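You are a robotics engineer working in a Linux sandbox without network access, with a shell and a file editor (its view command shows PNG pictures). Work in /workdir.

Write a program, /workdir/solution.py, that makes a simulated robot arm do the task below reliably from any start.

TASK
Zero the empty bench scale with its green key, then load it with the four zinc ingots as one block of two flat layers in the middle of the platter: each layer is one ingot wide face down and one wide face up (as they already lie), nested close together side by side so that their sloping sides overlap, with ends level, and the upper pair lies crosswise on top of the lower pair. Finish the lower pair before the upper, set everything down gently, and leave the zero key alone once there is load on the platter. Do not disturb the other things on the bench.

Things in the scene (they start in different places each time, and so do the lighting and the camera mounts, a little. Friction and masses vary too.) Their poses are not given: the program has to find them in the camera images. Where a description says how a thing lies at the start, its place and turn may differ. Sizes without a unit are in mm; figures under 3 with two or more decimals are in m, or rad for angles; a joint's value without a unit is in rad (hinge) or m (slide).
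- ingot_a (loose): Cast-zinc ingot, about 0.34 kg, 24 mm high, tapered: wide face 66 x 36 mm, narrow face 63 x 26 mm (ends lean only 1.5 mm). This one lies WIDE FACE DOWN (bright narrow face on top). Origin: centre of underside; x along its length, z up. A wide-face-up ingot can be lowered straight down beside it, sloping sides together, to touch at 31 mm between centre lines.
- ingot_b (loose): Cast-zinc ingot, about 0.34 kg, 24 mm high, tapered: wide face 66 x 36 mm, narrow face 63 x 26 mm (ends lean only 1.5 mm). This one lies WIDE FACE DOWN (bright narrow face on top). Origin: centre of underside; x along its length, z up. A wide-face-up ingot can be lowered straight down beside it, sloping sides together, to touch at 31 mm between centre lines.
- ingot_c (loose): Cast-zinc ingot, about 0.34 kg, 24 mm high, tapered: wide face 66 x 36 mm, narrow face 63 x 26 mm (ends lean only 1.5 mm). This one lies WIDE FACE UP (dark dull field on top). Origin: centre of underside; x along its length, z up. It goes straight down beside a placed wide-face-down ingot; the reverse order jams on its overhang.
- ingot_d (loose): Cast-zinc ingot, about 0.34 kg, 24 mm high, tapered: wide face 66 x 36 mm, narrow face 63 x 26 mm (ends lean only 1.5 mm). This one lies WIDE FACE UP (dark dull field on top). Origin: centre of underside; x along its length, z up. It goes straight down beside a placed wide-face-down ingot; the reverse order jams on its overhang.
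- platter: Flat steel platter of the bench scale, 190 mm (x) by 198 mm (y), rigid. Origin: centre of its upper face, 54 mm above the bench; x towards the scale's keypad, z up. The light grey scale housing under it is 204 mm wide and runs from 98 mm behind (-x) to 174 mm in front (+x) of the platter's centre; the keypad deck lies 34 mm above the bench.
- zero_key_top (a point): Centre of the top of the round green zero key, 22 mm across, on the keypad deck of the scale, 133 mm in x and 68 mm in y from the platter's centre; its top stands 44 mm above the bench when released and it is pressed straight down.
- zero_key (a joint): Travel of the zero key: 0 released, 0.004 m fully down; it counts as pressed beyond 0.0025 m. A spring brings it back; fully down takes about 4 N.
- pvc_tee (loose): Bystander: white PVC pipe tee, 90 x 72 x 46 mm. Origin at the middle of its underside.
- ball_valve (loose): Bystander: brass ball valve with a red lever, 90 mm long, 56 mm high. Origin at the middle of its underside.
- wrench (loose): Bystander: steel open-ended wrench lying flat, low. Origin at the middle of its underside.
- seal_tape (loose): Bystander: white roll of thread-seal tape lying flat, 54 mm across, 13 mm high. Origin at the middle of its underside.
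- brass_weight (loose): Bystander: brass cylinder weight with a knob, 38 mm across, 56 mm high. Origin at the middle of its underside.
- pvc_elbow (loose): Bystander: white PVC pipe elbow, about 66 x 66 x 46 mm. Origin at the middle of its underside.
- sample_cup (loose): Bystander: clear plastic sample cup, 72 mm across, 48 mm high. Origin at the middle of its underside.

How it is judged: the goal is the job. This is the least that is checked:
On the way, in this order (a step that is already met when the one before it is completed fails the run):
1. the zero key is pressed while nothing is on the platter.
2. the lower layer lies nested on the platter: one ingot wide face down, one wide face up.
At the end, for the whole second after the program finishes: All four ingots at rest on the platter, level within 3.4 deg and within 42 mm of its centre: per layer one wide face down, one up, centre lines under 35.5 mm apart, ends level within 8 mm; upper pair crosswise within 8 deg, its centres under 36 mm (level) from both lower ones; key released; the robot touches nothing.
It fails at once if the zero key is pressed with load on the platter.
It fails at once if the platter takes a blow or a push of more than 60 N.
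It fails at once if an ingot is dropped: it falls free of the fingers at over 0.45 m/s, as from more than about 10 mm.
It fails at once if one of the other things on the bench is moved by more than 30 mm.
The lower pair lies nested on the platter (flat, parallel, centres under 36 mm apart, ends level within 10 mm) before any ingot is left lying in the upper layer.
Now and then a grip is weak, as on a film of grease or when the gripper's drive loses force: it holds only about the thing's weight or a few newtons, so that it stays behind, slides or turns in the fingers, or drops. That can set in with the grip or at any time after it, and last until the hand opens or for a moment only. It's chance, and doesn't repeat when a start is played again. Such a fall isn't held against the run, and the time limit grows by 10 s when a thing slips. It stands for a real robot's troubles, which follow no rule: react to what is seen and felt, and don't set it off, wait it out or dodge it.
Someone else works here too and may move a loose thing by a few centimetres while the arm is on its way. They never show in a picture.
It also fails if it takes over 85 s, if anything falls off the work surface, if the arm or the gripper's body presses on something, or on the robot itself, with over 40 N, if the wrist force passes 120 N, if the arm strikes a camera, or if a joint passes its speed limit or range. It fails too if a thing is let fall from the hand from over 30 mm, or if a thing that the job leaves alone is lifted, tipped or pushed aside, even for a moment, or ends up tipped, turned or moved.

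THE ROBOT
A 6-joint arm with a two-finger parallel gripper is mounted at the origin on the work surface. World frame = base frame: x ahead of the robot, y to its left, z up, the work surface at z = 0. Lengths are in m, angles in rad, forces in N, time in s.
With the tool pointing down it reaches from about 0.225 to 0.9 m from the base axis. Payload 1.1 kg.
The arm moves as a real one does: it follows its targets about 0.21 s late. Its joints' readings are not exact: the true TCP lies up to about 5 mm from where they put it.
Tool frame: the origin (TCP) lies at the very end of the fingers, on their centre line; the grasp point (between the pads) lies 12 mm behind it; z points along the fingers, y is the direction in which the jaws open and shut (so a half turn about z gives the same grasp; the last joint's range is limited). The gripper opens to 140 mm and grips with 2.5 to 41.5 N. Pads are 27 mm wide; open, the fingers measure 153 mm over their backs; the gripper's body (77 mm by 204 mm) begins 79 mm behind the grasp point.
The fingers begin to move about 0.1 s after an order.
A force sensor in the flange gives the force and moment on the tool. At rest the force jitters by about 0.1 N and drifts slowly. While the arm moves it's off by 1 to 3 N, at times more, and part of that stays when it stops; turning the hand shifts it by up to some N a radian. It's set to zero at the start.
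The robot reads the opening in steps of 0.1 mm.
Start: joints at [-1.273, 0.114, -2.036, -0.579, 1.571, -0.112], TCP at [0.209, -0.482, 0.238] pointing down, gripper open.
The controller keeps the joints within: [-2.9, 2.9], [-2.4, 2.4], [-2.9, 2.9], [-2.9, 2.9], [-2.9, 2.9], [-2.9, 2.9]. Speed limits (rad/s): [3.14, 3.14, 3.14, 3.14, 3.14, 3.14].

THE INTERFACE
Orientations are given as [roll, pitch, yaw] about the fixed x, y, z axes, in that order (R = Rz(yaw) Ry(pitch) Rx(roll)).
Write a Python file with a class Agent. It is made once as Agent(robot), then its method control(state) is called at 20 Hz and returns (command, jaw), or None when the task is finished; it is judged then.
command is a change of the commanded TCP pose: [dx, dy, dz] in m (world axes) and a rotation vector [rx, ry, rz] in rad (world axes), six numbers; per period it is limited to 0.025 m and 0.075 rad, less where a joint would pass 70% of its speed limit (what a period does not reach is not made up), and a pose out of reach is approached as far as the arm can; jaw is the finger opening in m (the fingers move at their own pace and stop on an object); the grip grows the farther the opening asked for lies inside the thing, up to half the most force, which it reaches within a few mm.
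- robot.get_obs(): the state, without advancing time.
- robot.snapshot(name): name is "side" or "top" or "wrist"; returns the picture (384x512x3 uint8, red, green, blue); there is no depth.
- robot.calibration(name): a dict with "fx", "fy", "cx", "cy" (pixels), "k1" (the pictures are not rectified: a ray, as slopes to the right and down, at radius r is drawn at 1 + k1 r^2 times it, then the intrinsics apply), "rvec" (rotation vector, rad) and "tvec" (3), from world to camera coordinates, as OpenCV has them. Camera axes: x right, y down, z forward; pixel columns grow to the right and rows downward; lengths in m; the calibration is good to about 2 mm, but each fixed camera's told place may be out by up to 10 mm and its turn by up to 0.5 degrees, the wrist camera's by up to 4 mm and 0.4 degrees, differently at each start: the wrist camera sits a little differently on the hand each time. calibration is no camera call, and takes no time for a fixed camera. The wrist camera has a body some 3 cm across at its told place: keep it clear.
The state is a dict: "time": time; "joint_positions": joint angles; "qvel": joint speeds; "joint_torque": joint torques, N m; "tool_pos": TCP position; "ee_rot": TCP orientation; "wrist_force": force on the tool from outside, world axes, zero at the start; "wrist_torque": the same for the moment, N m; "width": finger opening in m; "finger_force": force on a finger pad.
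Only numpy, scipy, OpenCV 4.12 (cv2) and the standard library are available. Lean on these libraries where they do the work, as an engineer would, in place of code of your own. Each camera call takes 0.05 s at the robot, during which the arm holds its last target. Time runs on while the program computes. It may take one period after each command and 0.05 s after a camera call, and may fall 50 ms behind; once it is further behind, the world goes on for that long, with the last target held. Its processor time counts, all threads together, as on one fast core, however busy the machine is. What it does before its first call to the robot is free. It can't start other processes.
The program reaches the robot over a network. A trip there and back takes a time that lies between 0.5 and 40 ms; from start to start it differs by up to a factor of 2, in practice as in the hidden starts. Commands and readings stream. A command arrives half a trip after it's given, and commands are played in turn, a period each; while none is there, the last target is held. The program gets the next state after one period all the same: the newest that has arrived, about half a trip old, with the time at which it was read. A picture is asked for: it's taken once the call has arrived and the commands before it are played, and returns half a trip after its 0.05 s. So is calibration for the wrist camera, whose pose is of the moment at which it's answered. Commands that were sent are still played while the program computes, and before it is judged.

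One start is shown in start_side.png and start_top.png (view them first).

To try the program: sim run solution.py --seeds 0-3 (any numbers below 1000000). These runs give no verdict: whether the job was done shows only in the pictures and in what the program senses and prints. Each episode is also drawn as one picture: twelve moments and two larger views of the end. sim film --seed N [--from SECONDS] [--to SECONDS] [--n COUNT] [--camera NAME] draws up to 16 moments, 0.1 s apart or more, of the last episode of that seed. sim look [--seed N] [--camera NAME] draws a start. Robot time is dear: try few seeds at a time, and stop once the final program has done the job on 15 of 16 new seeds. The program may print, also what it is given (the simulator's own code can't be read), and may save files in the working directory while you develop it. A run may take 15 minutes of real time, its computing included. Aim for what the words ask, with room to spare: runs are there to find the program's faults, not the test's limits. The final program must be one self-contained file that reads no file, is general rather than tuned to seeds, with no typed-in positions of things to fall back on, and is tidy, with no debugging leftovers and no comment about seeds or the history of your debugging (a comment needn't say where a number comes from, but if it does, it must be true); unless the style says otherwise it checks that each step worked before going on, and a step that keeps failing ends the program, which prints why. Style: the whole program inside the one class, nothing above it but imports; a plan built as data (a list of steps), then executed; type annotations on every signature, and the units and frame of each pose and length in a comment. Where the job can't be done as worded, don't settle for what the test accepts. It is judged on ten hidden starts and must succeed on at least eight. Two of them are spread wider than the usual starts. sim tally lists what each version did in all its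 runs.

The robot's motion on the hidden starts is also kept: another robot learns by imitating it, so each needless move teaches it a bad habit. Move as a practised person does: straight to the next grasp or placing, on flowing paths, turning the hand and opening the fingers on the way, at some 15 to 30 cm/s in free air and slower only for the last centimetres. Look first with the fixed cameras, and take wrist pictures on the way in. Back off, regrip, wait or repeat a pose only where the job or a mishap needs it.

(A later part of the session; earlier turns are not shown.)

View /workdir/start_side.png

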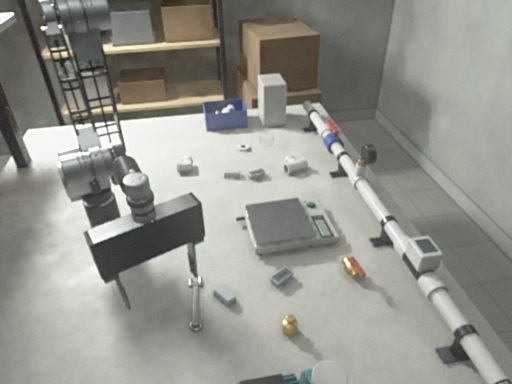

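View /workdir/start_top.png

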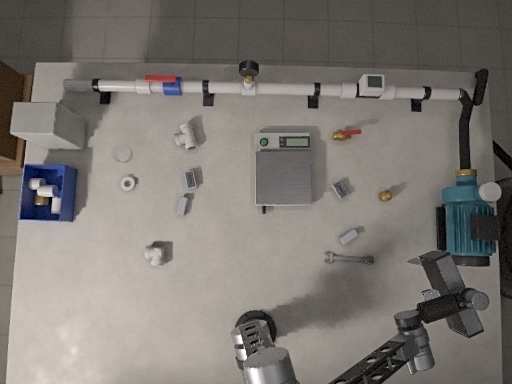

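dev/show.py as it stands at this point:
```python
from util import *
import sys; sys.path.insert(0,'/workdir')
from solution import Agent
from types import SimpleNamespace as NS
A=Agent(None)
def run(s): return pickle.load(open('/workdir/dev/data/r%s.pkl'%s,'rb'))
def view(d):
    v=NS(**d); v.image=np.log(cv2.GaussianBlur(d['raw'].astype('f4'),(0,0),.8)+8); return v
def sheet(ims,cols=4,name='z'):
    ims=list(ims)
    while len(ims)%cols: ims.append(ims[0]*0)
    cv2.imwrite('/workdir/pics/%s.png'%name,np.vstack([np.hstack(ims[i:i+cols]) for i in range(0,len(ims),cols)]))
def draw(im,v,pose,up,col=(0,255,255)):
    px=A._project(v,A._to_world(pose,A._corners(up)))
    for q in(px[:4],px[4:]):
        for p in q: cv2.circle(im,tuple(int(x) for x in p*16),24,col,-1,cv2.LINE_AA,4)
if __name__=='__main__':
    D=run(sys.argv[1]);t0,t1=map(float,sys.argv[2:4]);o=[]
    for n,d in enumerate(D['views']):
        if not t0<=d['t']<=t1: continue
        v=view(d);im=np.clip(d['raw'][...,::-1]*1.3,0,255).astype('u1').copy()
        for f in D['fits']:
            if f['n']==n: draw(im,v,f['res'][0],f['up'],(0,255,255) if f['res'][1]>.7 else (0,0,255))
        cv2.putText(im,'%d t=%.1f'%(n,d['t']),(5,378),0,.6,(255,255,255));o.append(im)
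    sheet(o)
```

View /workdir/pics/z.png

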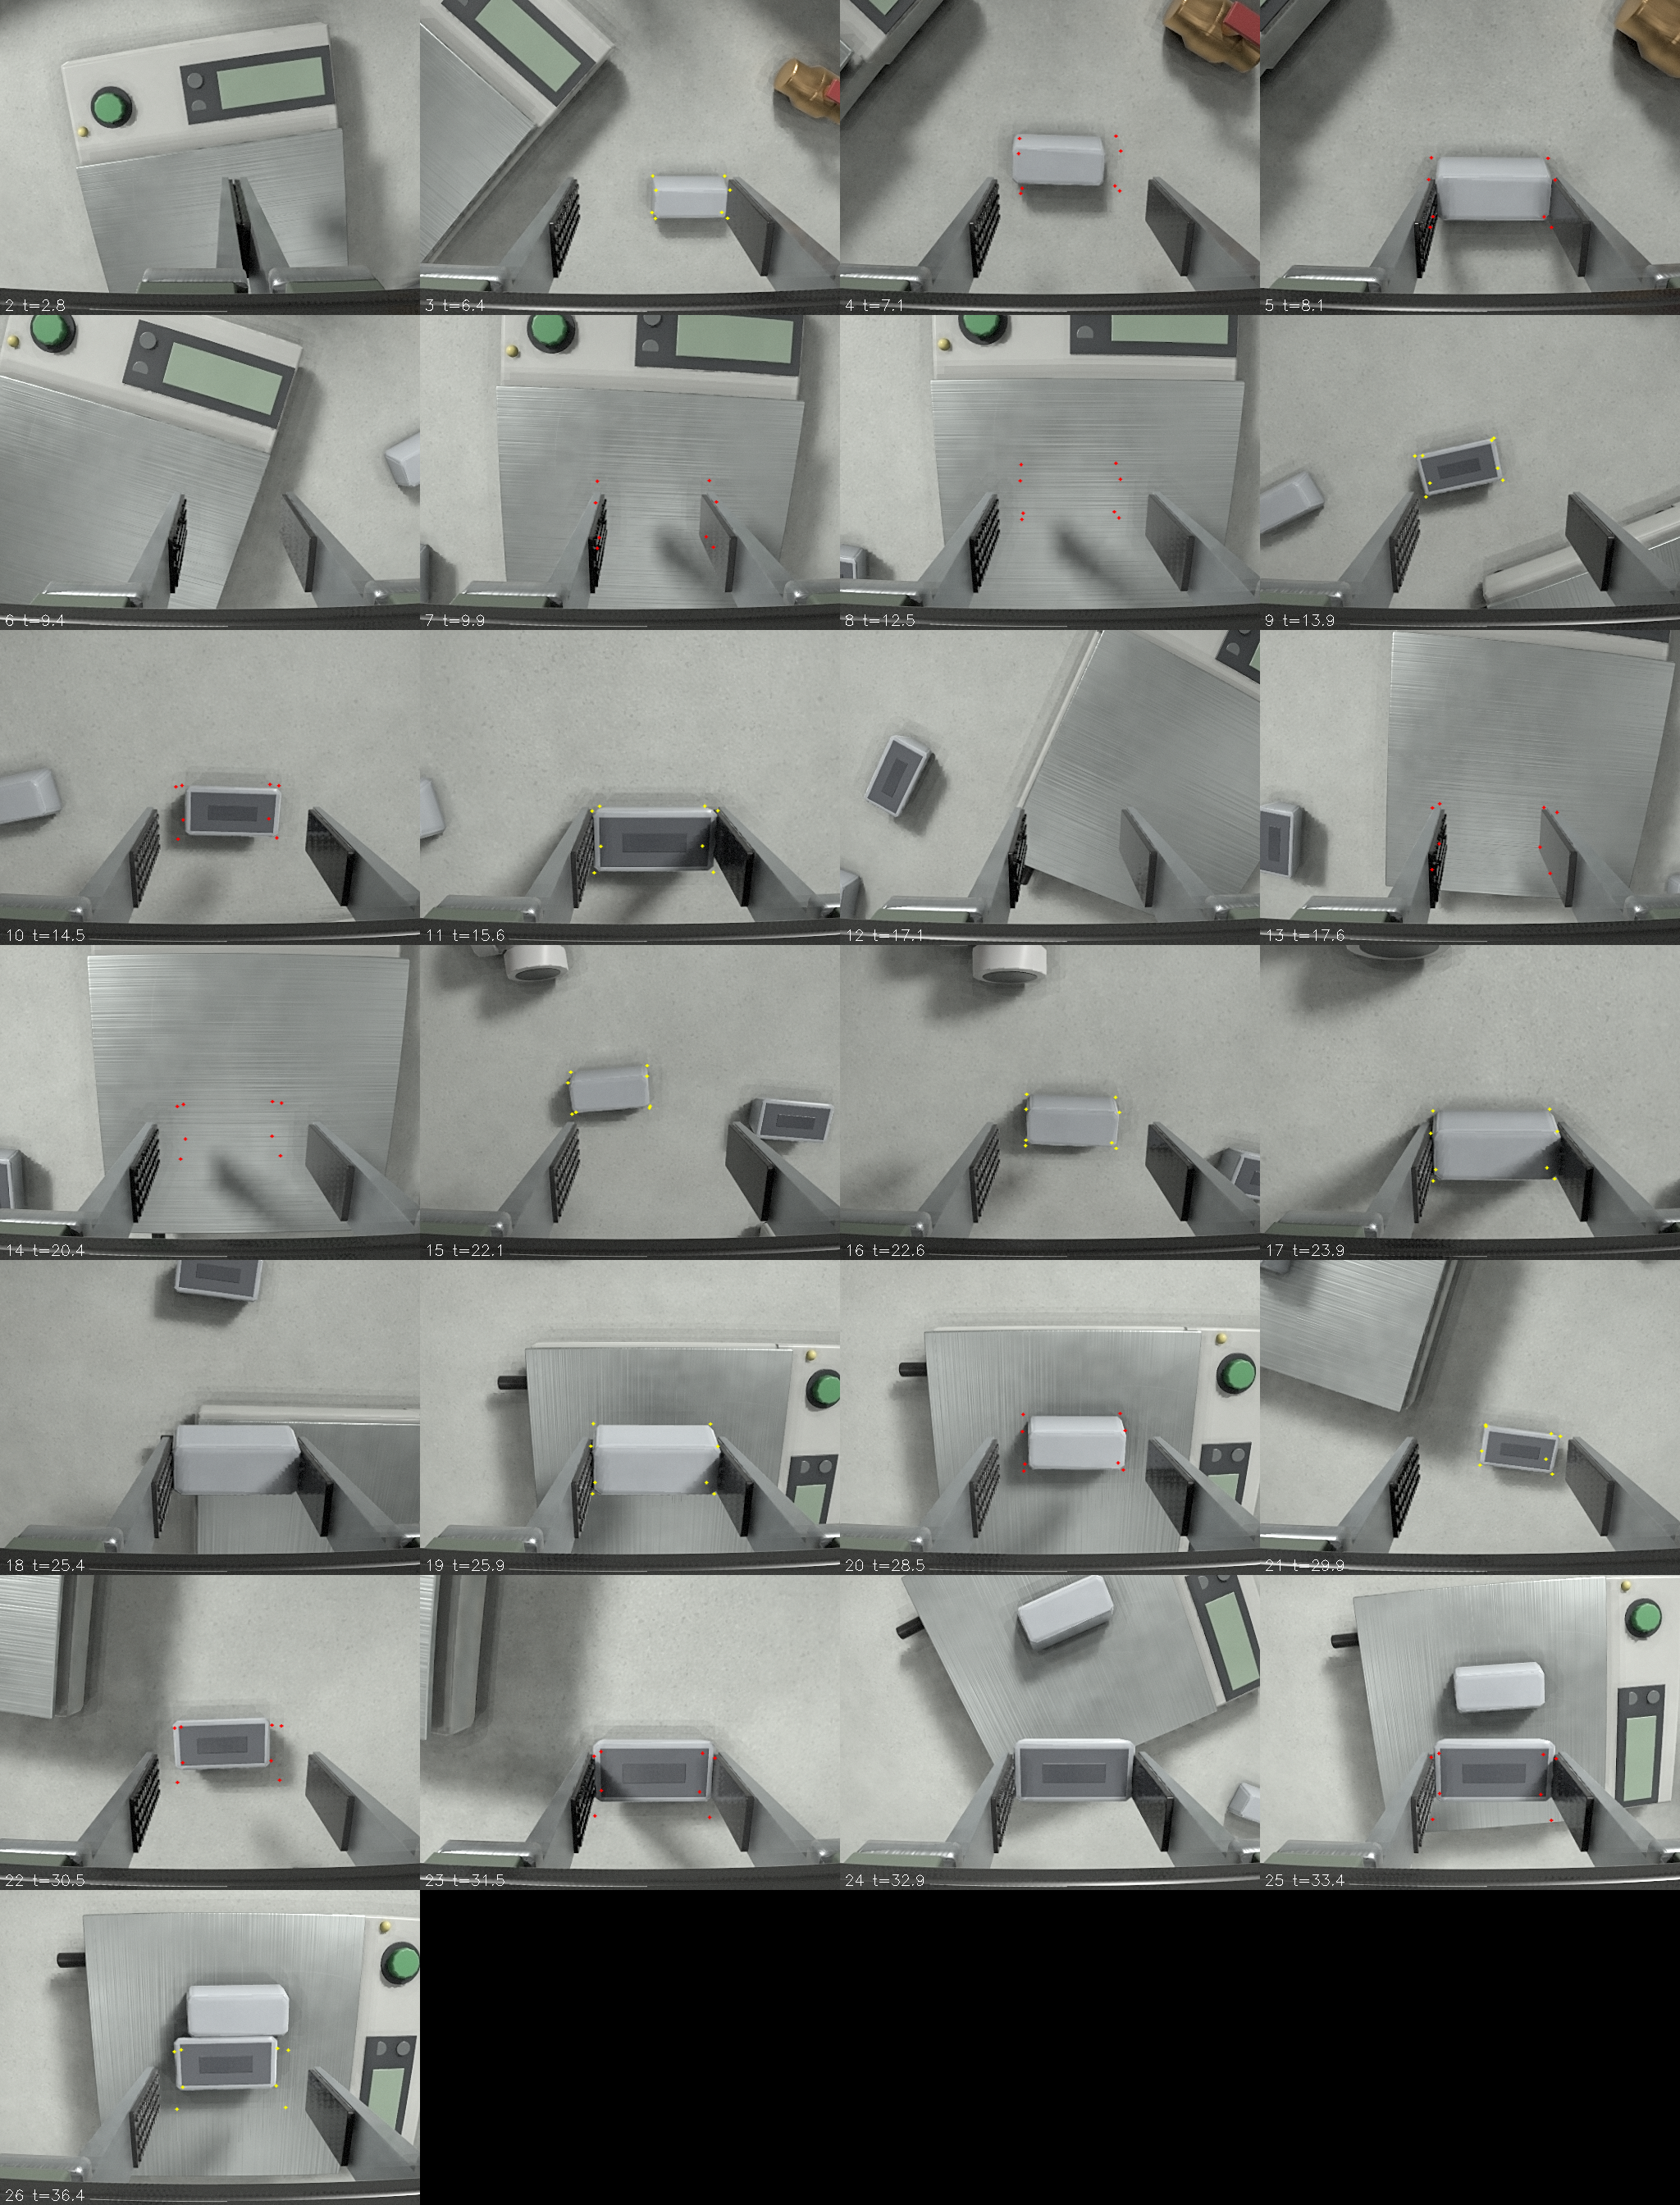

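```bash
cd /workdir/dev; cat > timing.py <<'E'
from show import *
import glob
log,pics=pickle.load(open(glob.glob('data/probe1_*')[0],'rb'))
class Rb:
    def snapshot(s,n): return s.p['im']
    def calibration(s,n): return s.p['cal']
    def get_obs(s): return s.p['t1']
rb=Rb();a=Agent(rb);rb.p=pics[1];a._calibrate_wrist()
sts=sorted([l[0] for l in log]+[p[k] for p in pics for k in('t1','t2')],key=lambda s:s['time']);T=np.array([s['time'] for s in sts]);P=np.array([s['tool_pos'] for s in sts])
for k,up in((8,0),(13,1),(18,0)):
    out={}
    for j in(k,k+2,k+1,k-1):
        rb.p=pics[j];v=a._look('wrist')
        if j==k: p0=np.r_[v.hand[:2],0,v.hand[3],0,0]
        t=pics[j]['t1']['time'];vel=(v.hand[:3]-[np.interp(t-.05,T,P[:,i]) for i in range(3)])/.05
        pr=p0.copy();pr[:3]+=vel*.05
        p,s=a._fit_ingot(v,pr,up,(14,5,3));out[j]=p
        if j==k:p0=p
        print(j,p[:4]*1000,round(s,2),vel, 'age',(p-p0)[:3]@vel/(vel@vel) if vel@vel>1e-3 else '', t-pics[j]['t0']['time'])
E
python3 timing.py; python3 show.py 13 1 99
```

View /workdir/pics/z.png

```text
mount [-1.0278 -0.5993 -3.424 ] 1.0
8 [402.9758 368.7207   2.3664 388.0578] 0.93 [-0.0005  0.0006  0.    ] age  0.07499999999999929
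10 [402.9061 368.7382   0.0812 388.2316] 0.8 [-0.0002 -0.0003 -0.0009] age  0.08340000000000103
9 [402.3963 368.4707  -6.1413 387.8666] 0.89 [-0.0035 -0.0026 -0.1164] age 0.0731781825795073 0.08329999999999949
7 [390.394  378.677  -11.883  395.5076] 0.59 [-0.1122  0.1595 -0.    ] age 0.07887025246720356 0.07499999999999929
13 [ 631.6174  220.8326   -5.7386 1527.7465] 1.0 [ 0.0006 -0.0007 -0.0001] age  0.07499999999999929
15 [ 631.625   221.2238   -4.3382 1530.1859] 1.0 [-0.0003 -0.0001 -0.001 ] age  0.08329999999999771
14 [ 631.3051  220.8735  -12.3423 1529.7129] 1.0 [-0.0042 -0.0011 -0.1172] age 0.05637490923104769 0.08329999999999949
12 [ 641.9759  217.8054   -4.6749 1572.8019] 0.93 [ 0.1648 -0.1085  0.0143] age 0.05239522148488359 0.07500000000000107
18 [ 565.1684 -211.4585   -1.8673  668.4574] 1.0 [-0.0001 -0.0006 -0.    ] age  0.08329999999999771
20 [ 565.3968 -211.2221   -1.6033  666.8735] 0.95 [-0.0003  0.0001 -0.0009] age  0.07499999999999929
19 [ 564.9017 -211.4111   -9.2224  662.6678] 0.93 [-0.004   0.0018 -0.1165] age 0.06310917531368274 0.08340000000000103
17 [ 561.7854 -223.9354   -6.5499  659.344 ] 0.89 [-0.0286 -0.1849  0.0107] age 0.06700549302999928 0.07499999999999929
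```

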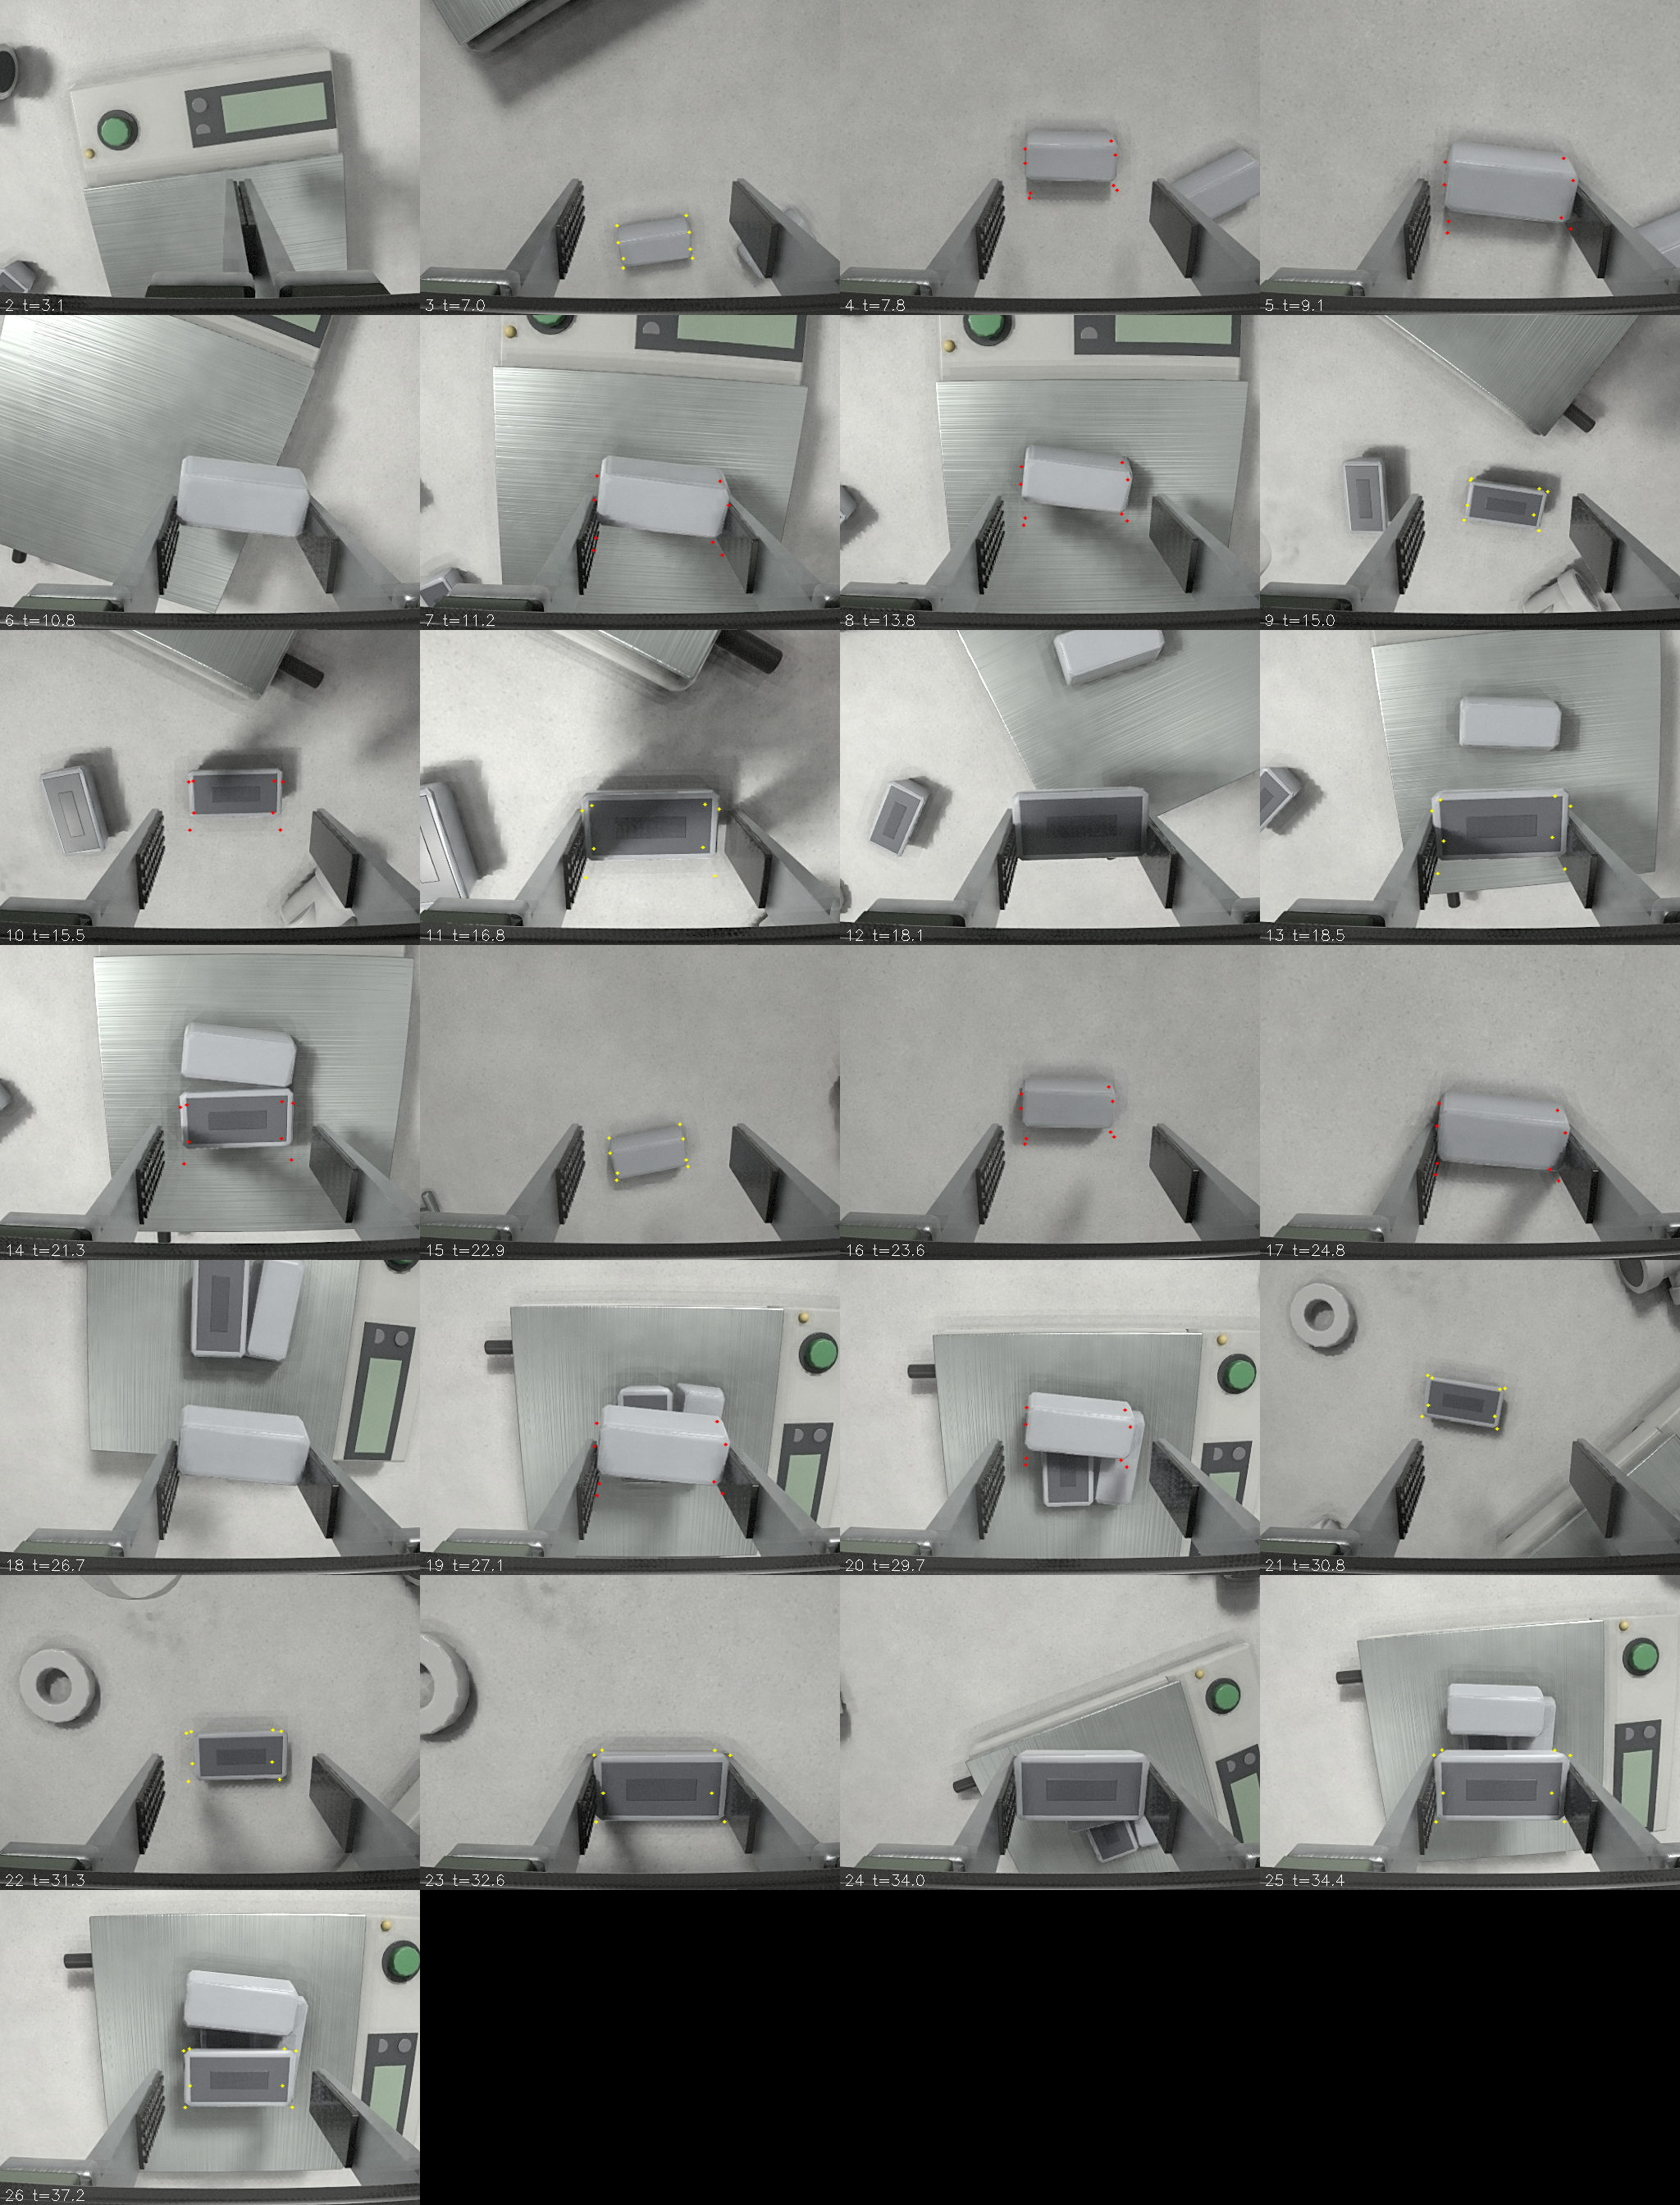

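```bash
cd /workdir/dev; python3 - <<'E'
from show import *
import io,contextlib
class Rb:
    def __init__(s,d): s.d=d
    def snapshot(s,n): return s.d[n]
    def calibration(s,n): return s.d[n+'_cal']
    def get_obs(s): return s.d['state']
f=lambda c:np.array([c[0]-c[1],c[2]-c[1],c.mean()])
for i in range(24):
    a=Agent(Rb(load(i)))
    with contextlib.redirect_stdout(io.StringIO()): a._survey()
    v=a._look('top')
    pl=f(a._plan_view(v,a.scale[:2],(.05,.05),.054,.003)[1].mean((0,1)))
    be=f(np.median(a._plan_view(v,(.45,0),(.2,.5),.0,.005)[1],(0,1)))
    ig=f(np.mean([a._plan_view(v,g.pose[:2],(.008,.008),.02,.002)[1].mean((0,1)) for g in a.loose if not g.up],0))
    print(i,np.round((ig-be)*100,1),np.round((ig-pl)*100,1))
E
```

```text
0 [-3.   6.1 -2.3] [-1.7  0.8 21.2]
1 [-2.5  3.3 -6. ] [-0.2  1.1 14. ]
2 [-2.7  3.5 -6.3] [-2.3  1.9 34.8]
3 [-2.9  6.   6.4] [-4.7 -0.3 30. ]
4 [-4.9  3.1 -2. ] [-3.8 -2.5 22.6]
5 [ -2.8   5.1 -10.4] [-5.3 -2.6 30.5]
6 [ -2.4   3.2 -16.2] [-4.3 -0.7 10.7]
7 [-2.6  5.1 -3.9] [-1.2  3.1 35. ]
8 [-2.5  6.3  1.1] [-0.9 -1.6 21.8]
9 [-2.8  7.2 -4.9] [ 0.   1.6 15.8]
10 [-3.   5.   7.1] [-0.9 -2.2 32.6]
11 [-2.5  5.6 -6.5] [-1.6  1.6 15.1]
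12 [-1.2  5.3  0.7] [ 0.3  3.7 13.8]
13 [-2.6  3.4 -8.9] [0.8 4.  2.2]
14 [-2.7  3.4 -5.5] [-2.5 -0.7 15.4]
15 [-2.3  2.8 -9.1] [ -1.7   1.3 -11.8]
16 [-2.2  5.2 -0.6] [ 1.1  3.9 26.6]
17 [-2.3  2.8  0. ] [-1.7  0.4 43.9]
18 [-4.6  6.9  5.4] [ 0.5 -0.1 32.3]
19 [-5.8  3.2 -0.9] [-0.9  3.3 32.5]
20 [-2.   6.8 -3.2] [-2.3 -1.8 14.9]
21 [-2.4  6.2 -8.8] [-1.8  0.9 23.5]
22 [-2.4  6.2 -7.3] [-0.4  0.  20.4]
23 [-3.2  5.7  0.3] [-3.3 -2.1 22.1]
```

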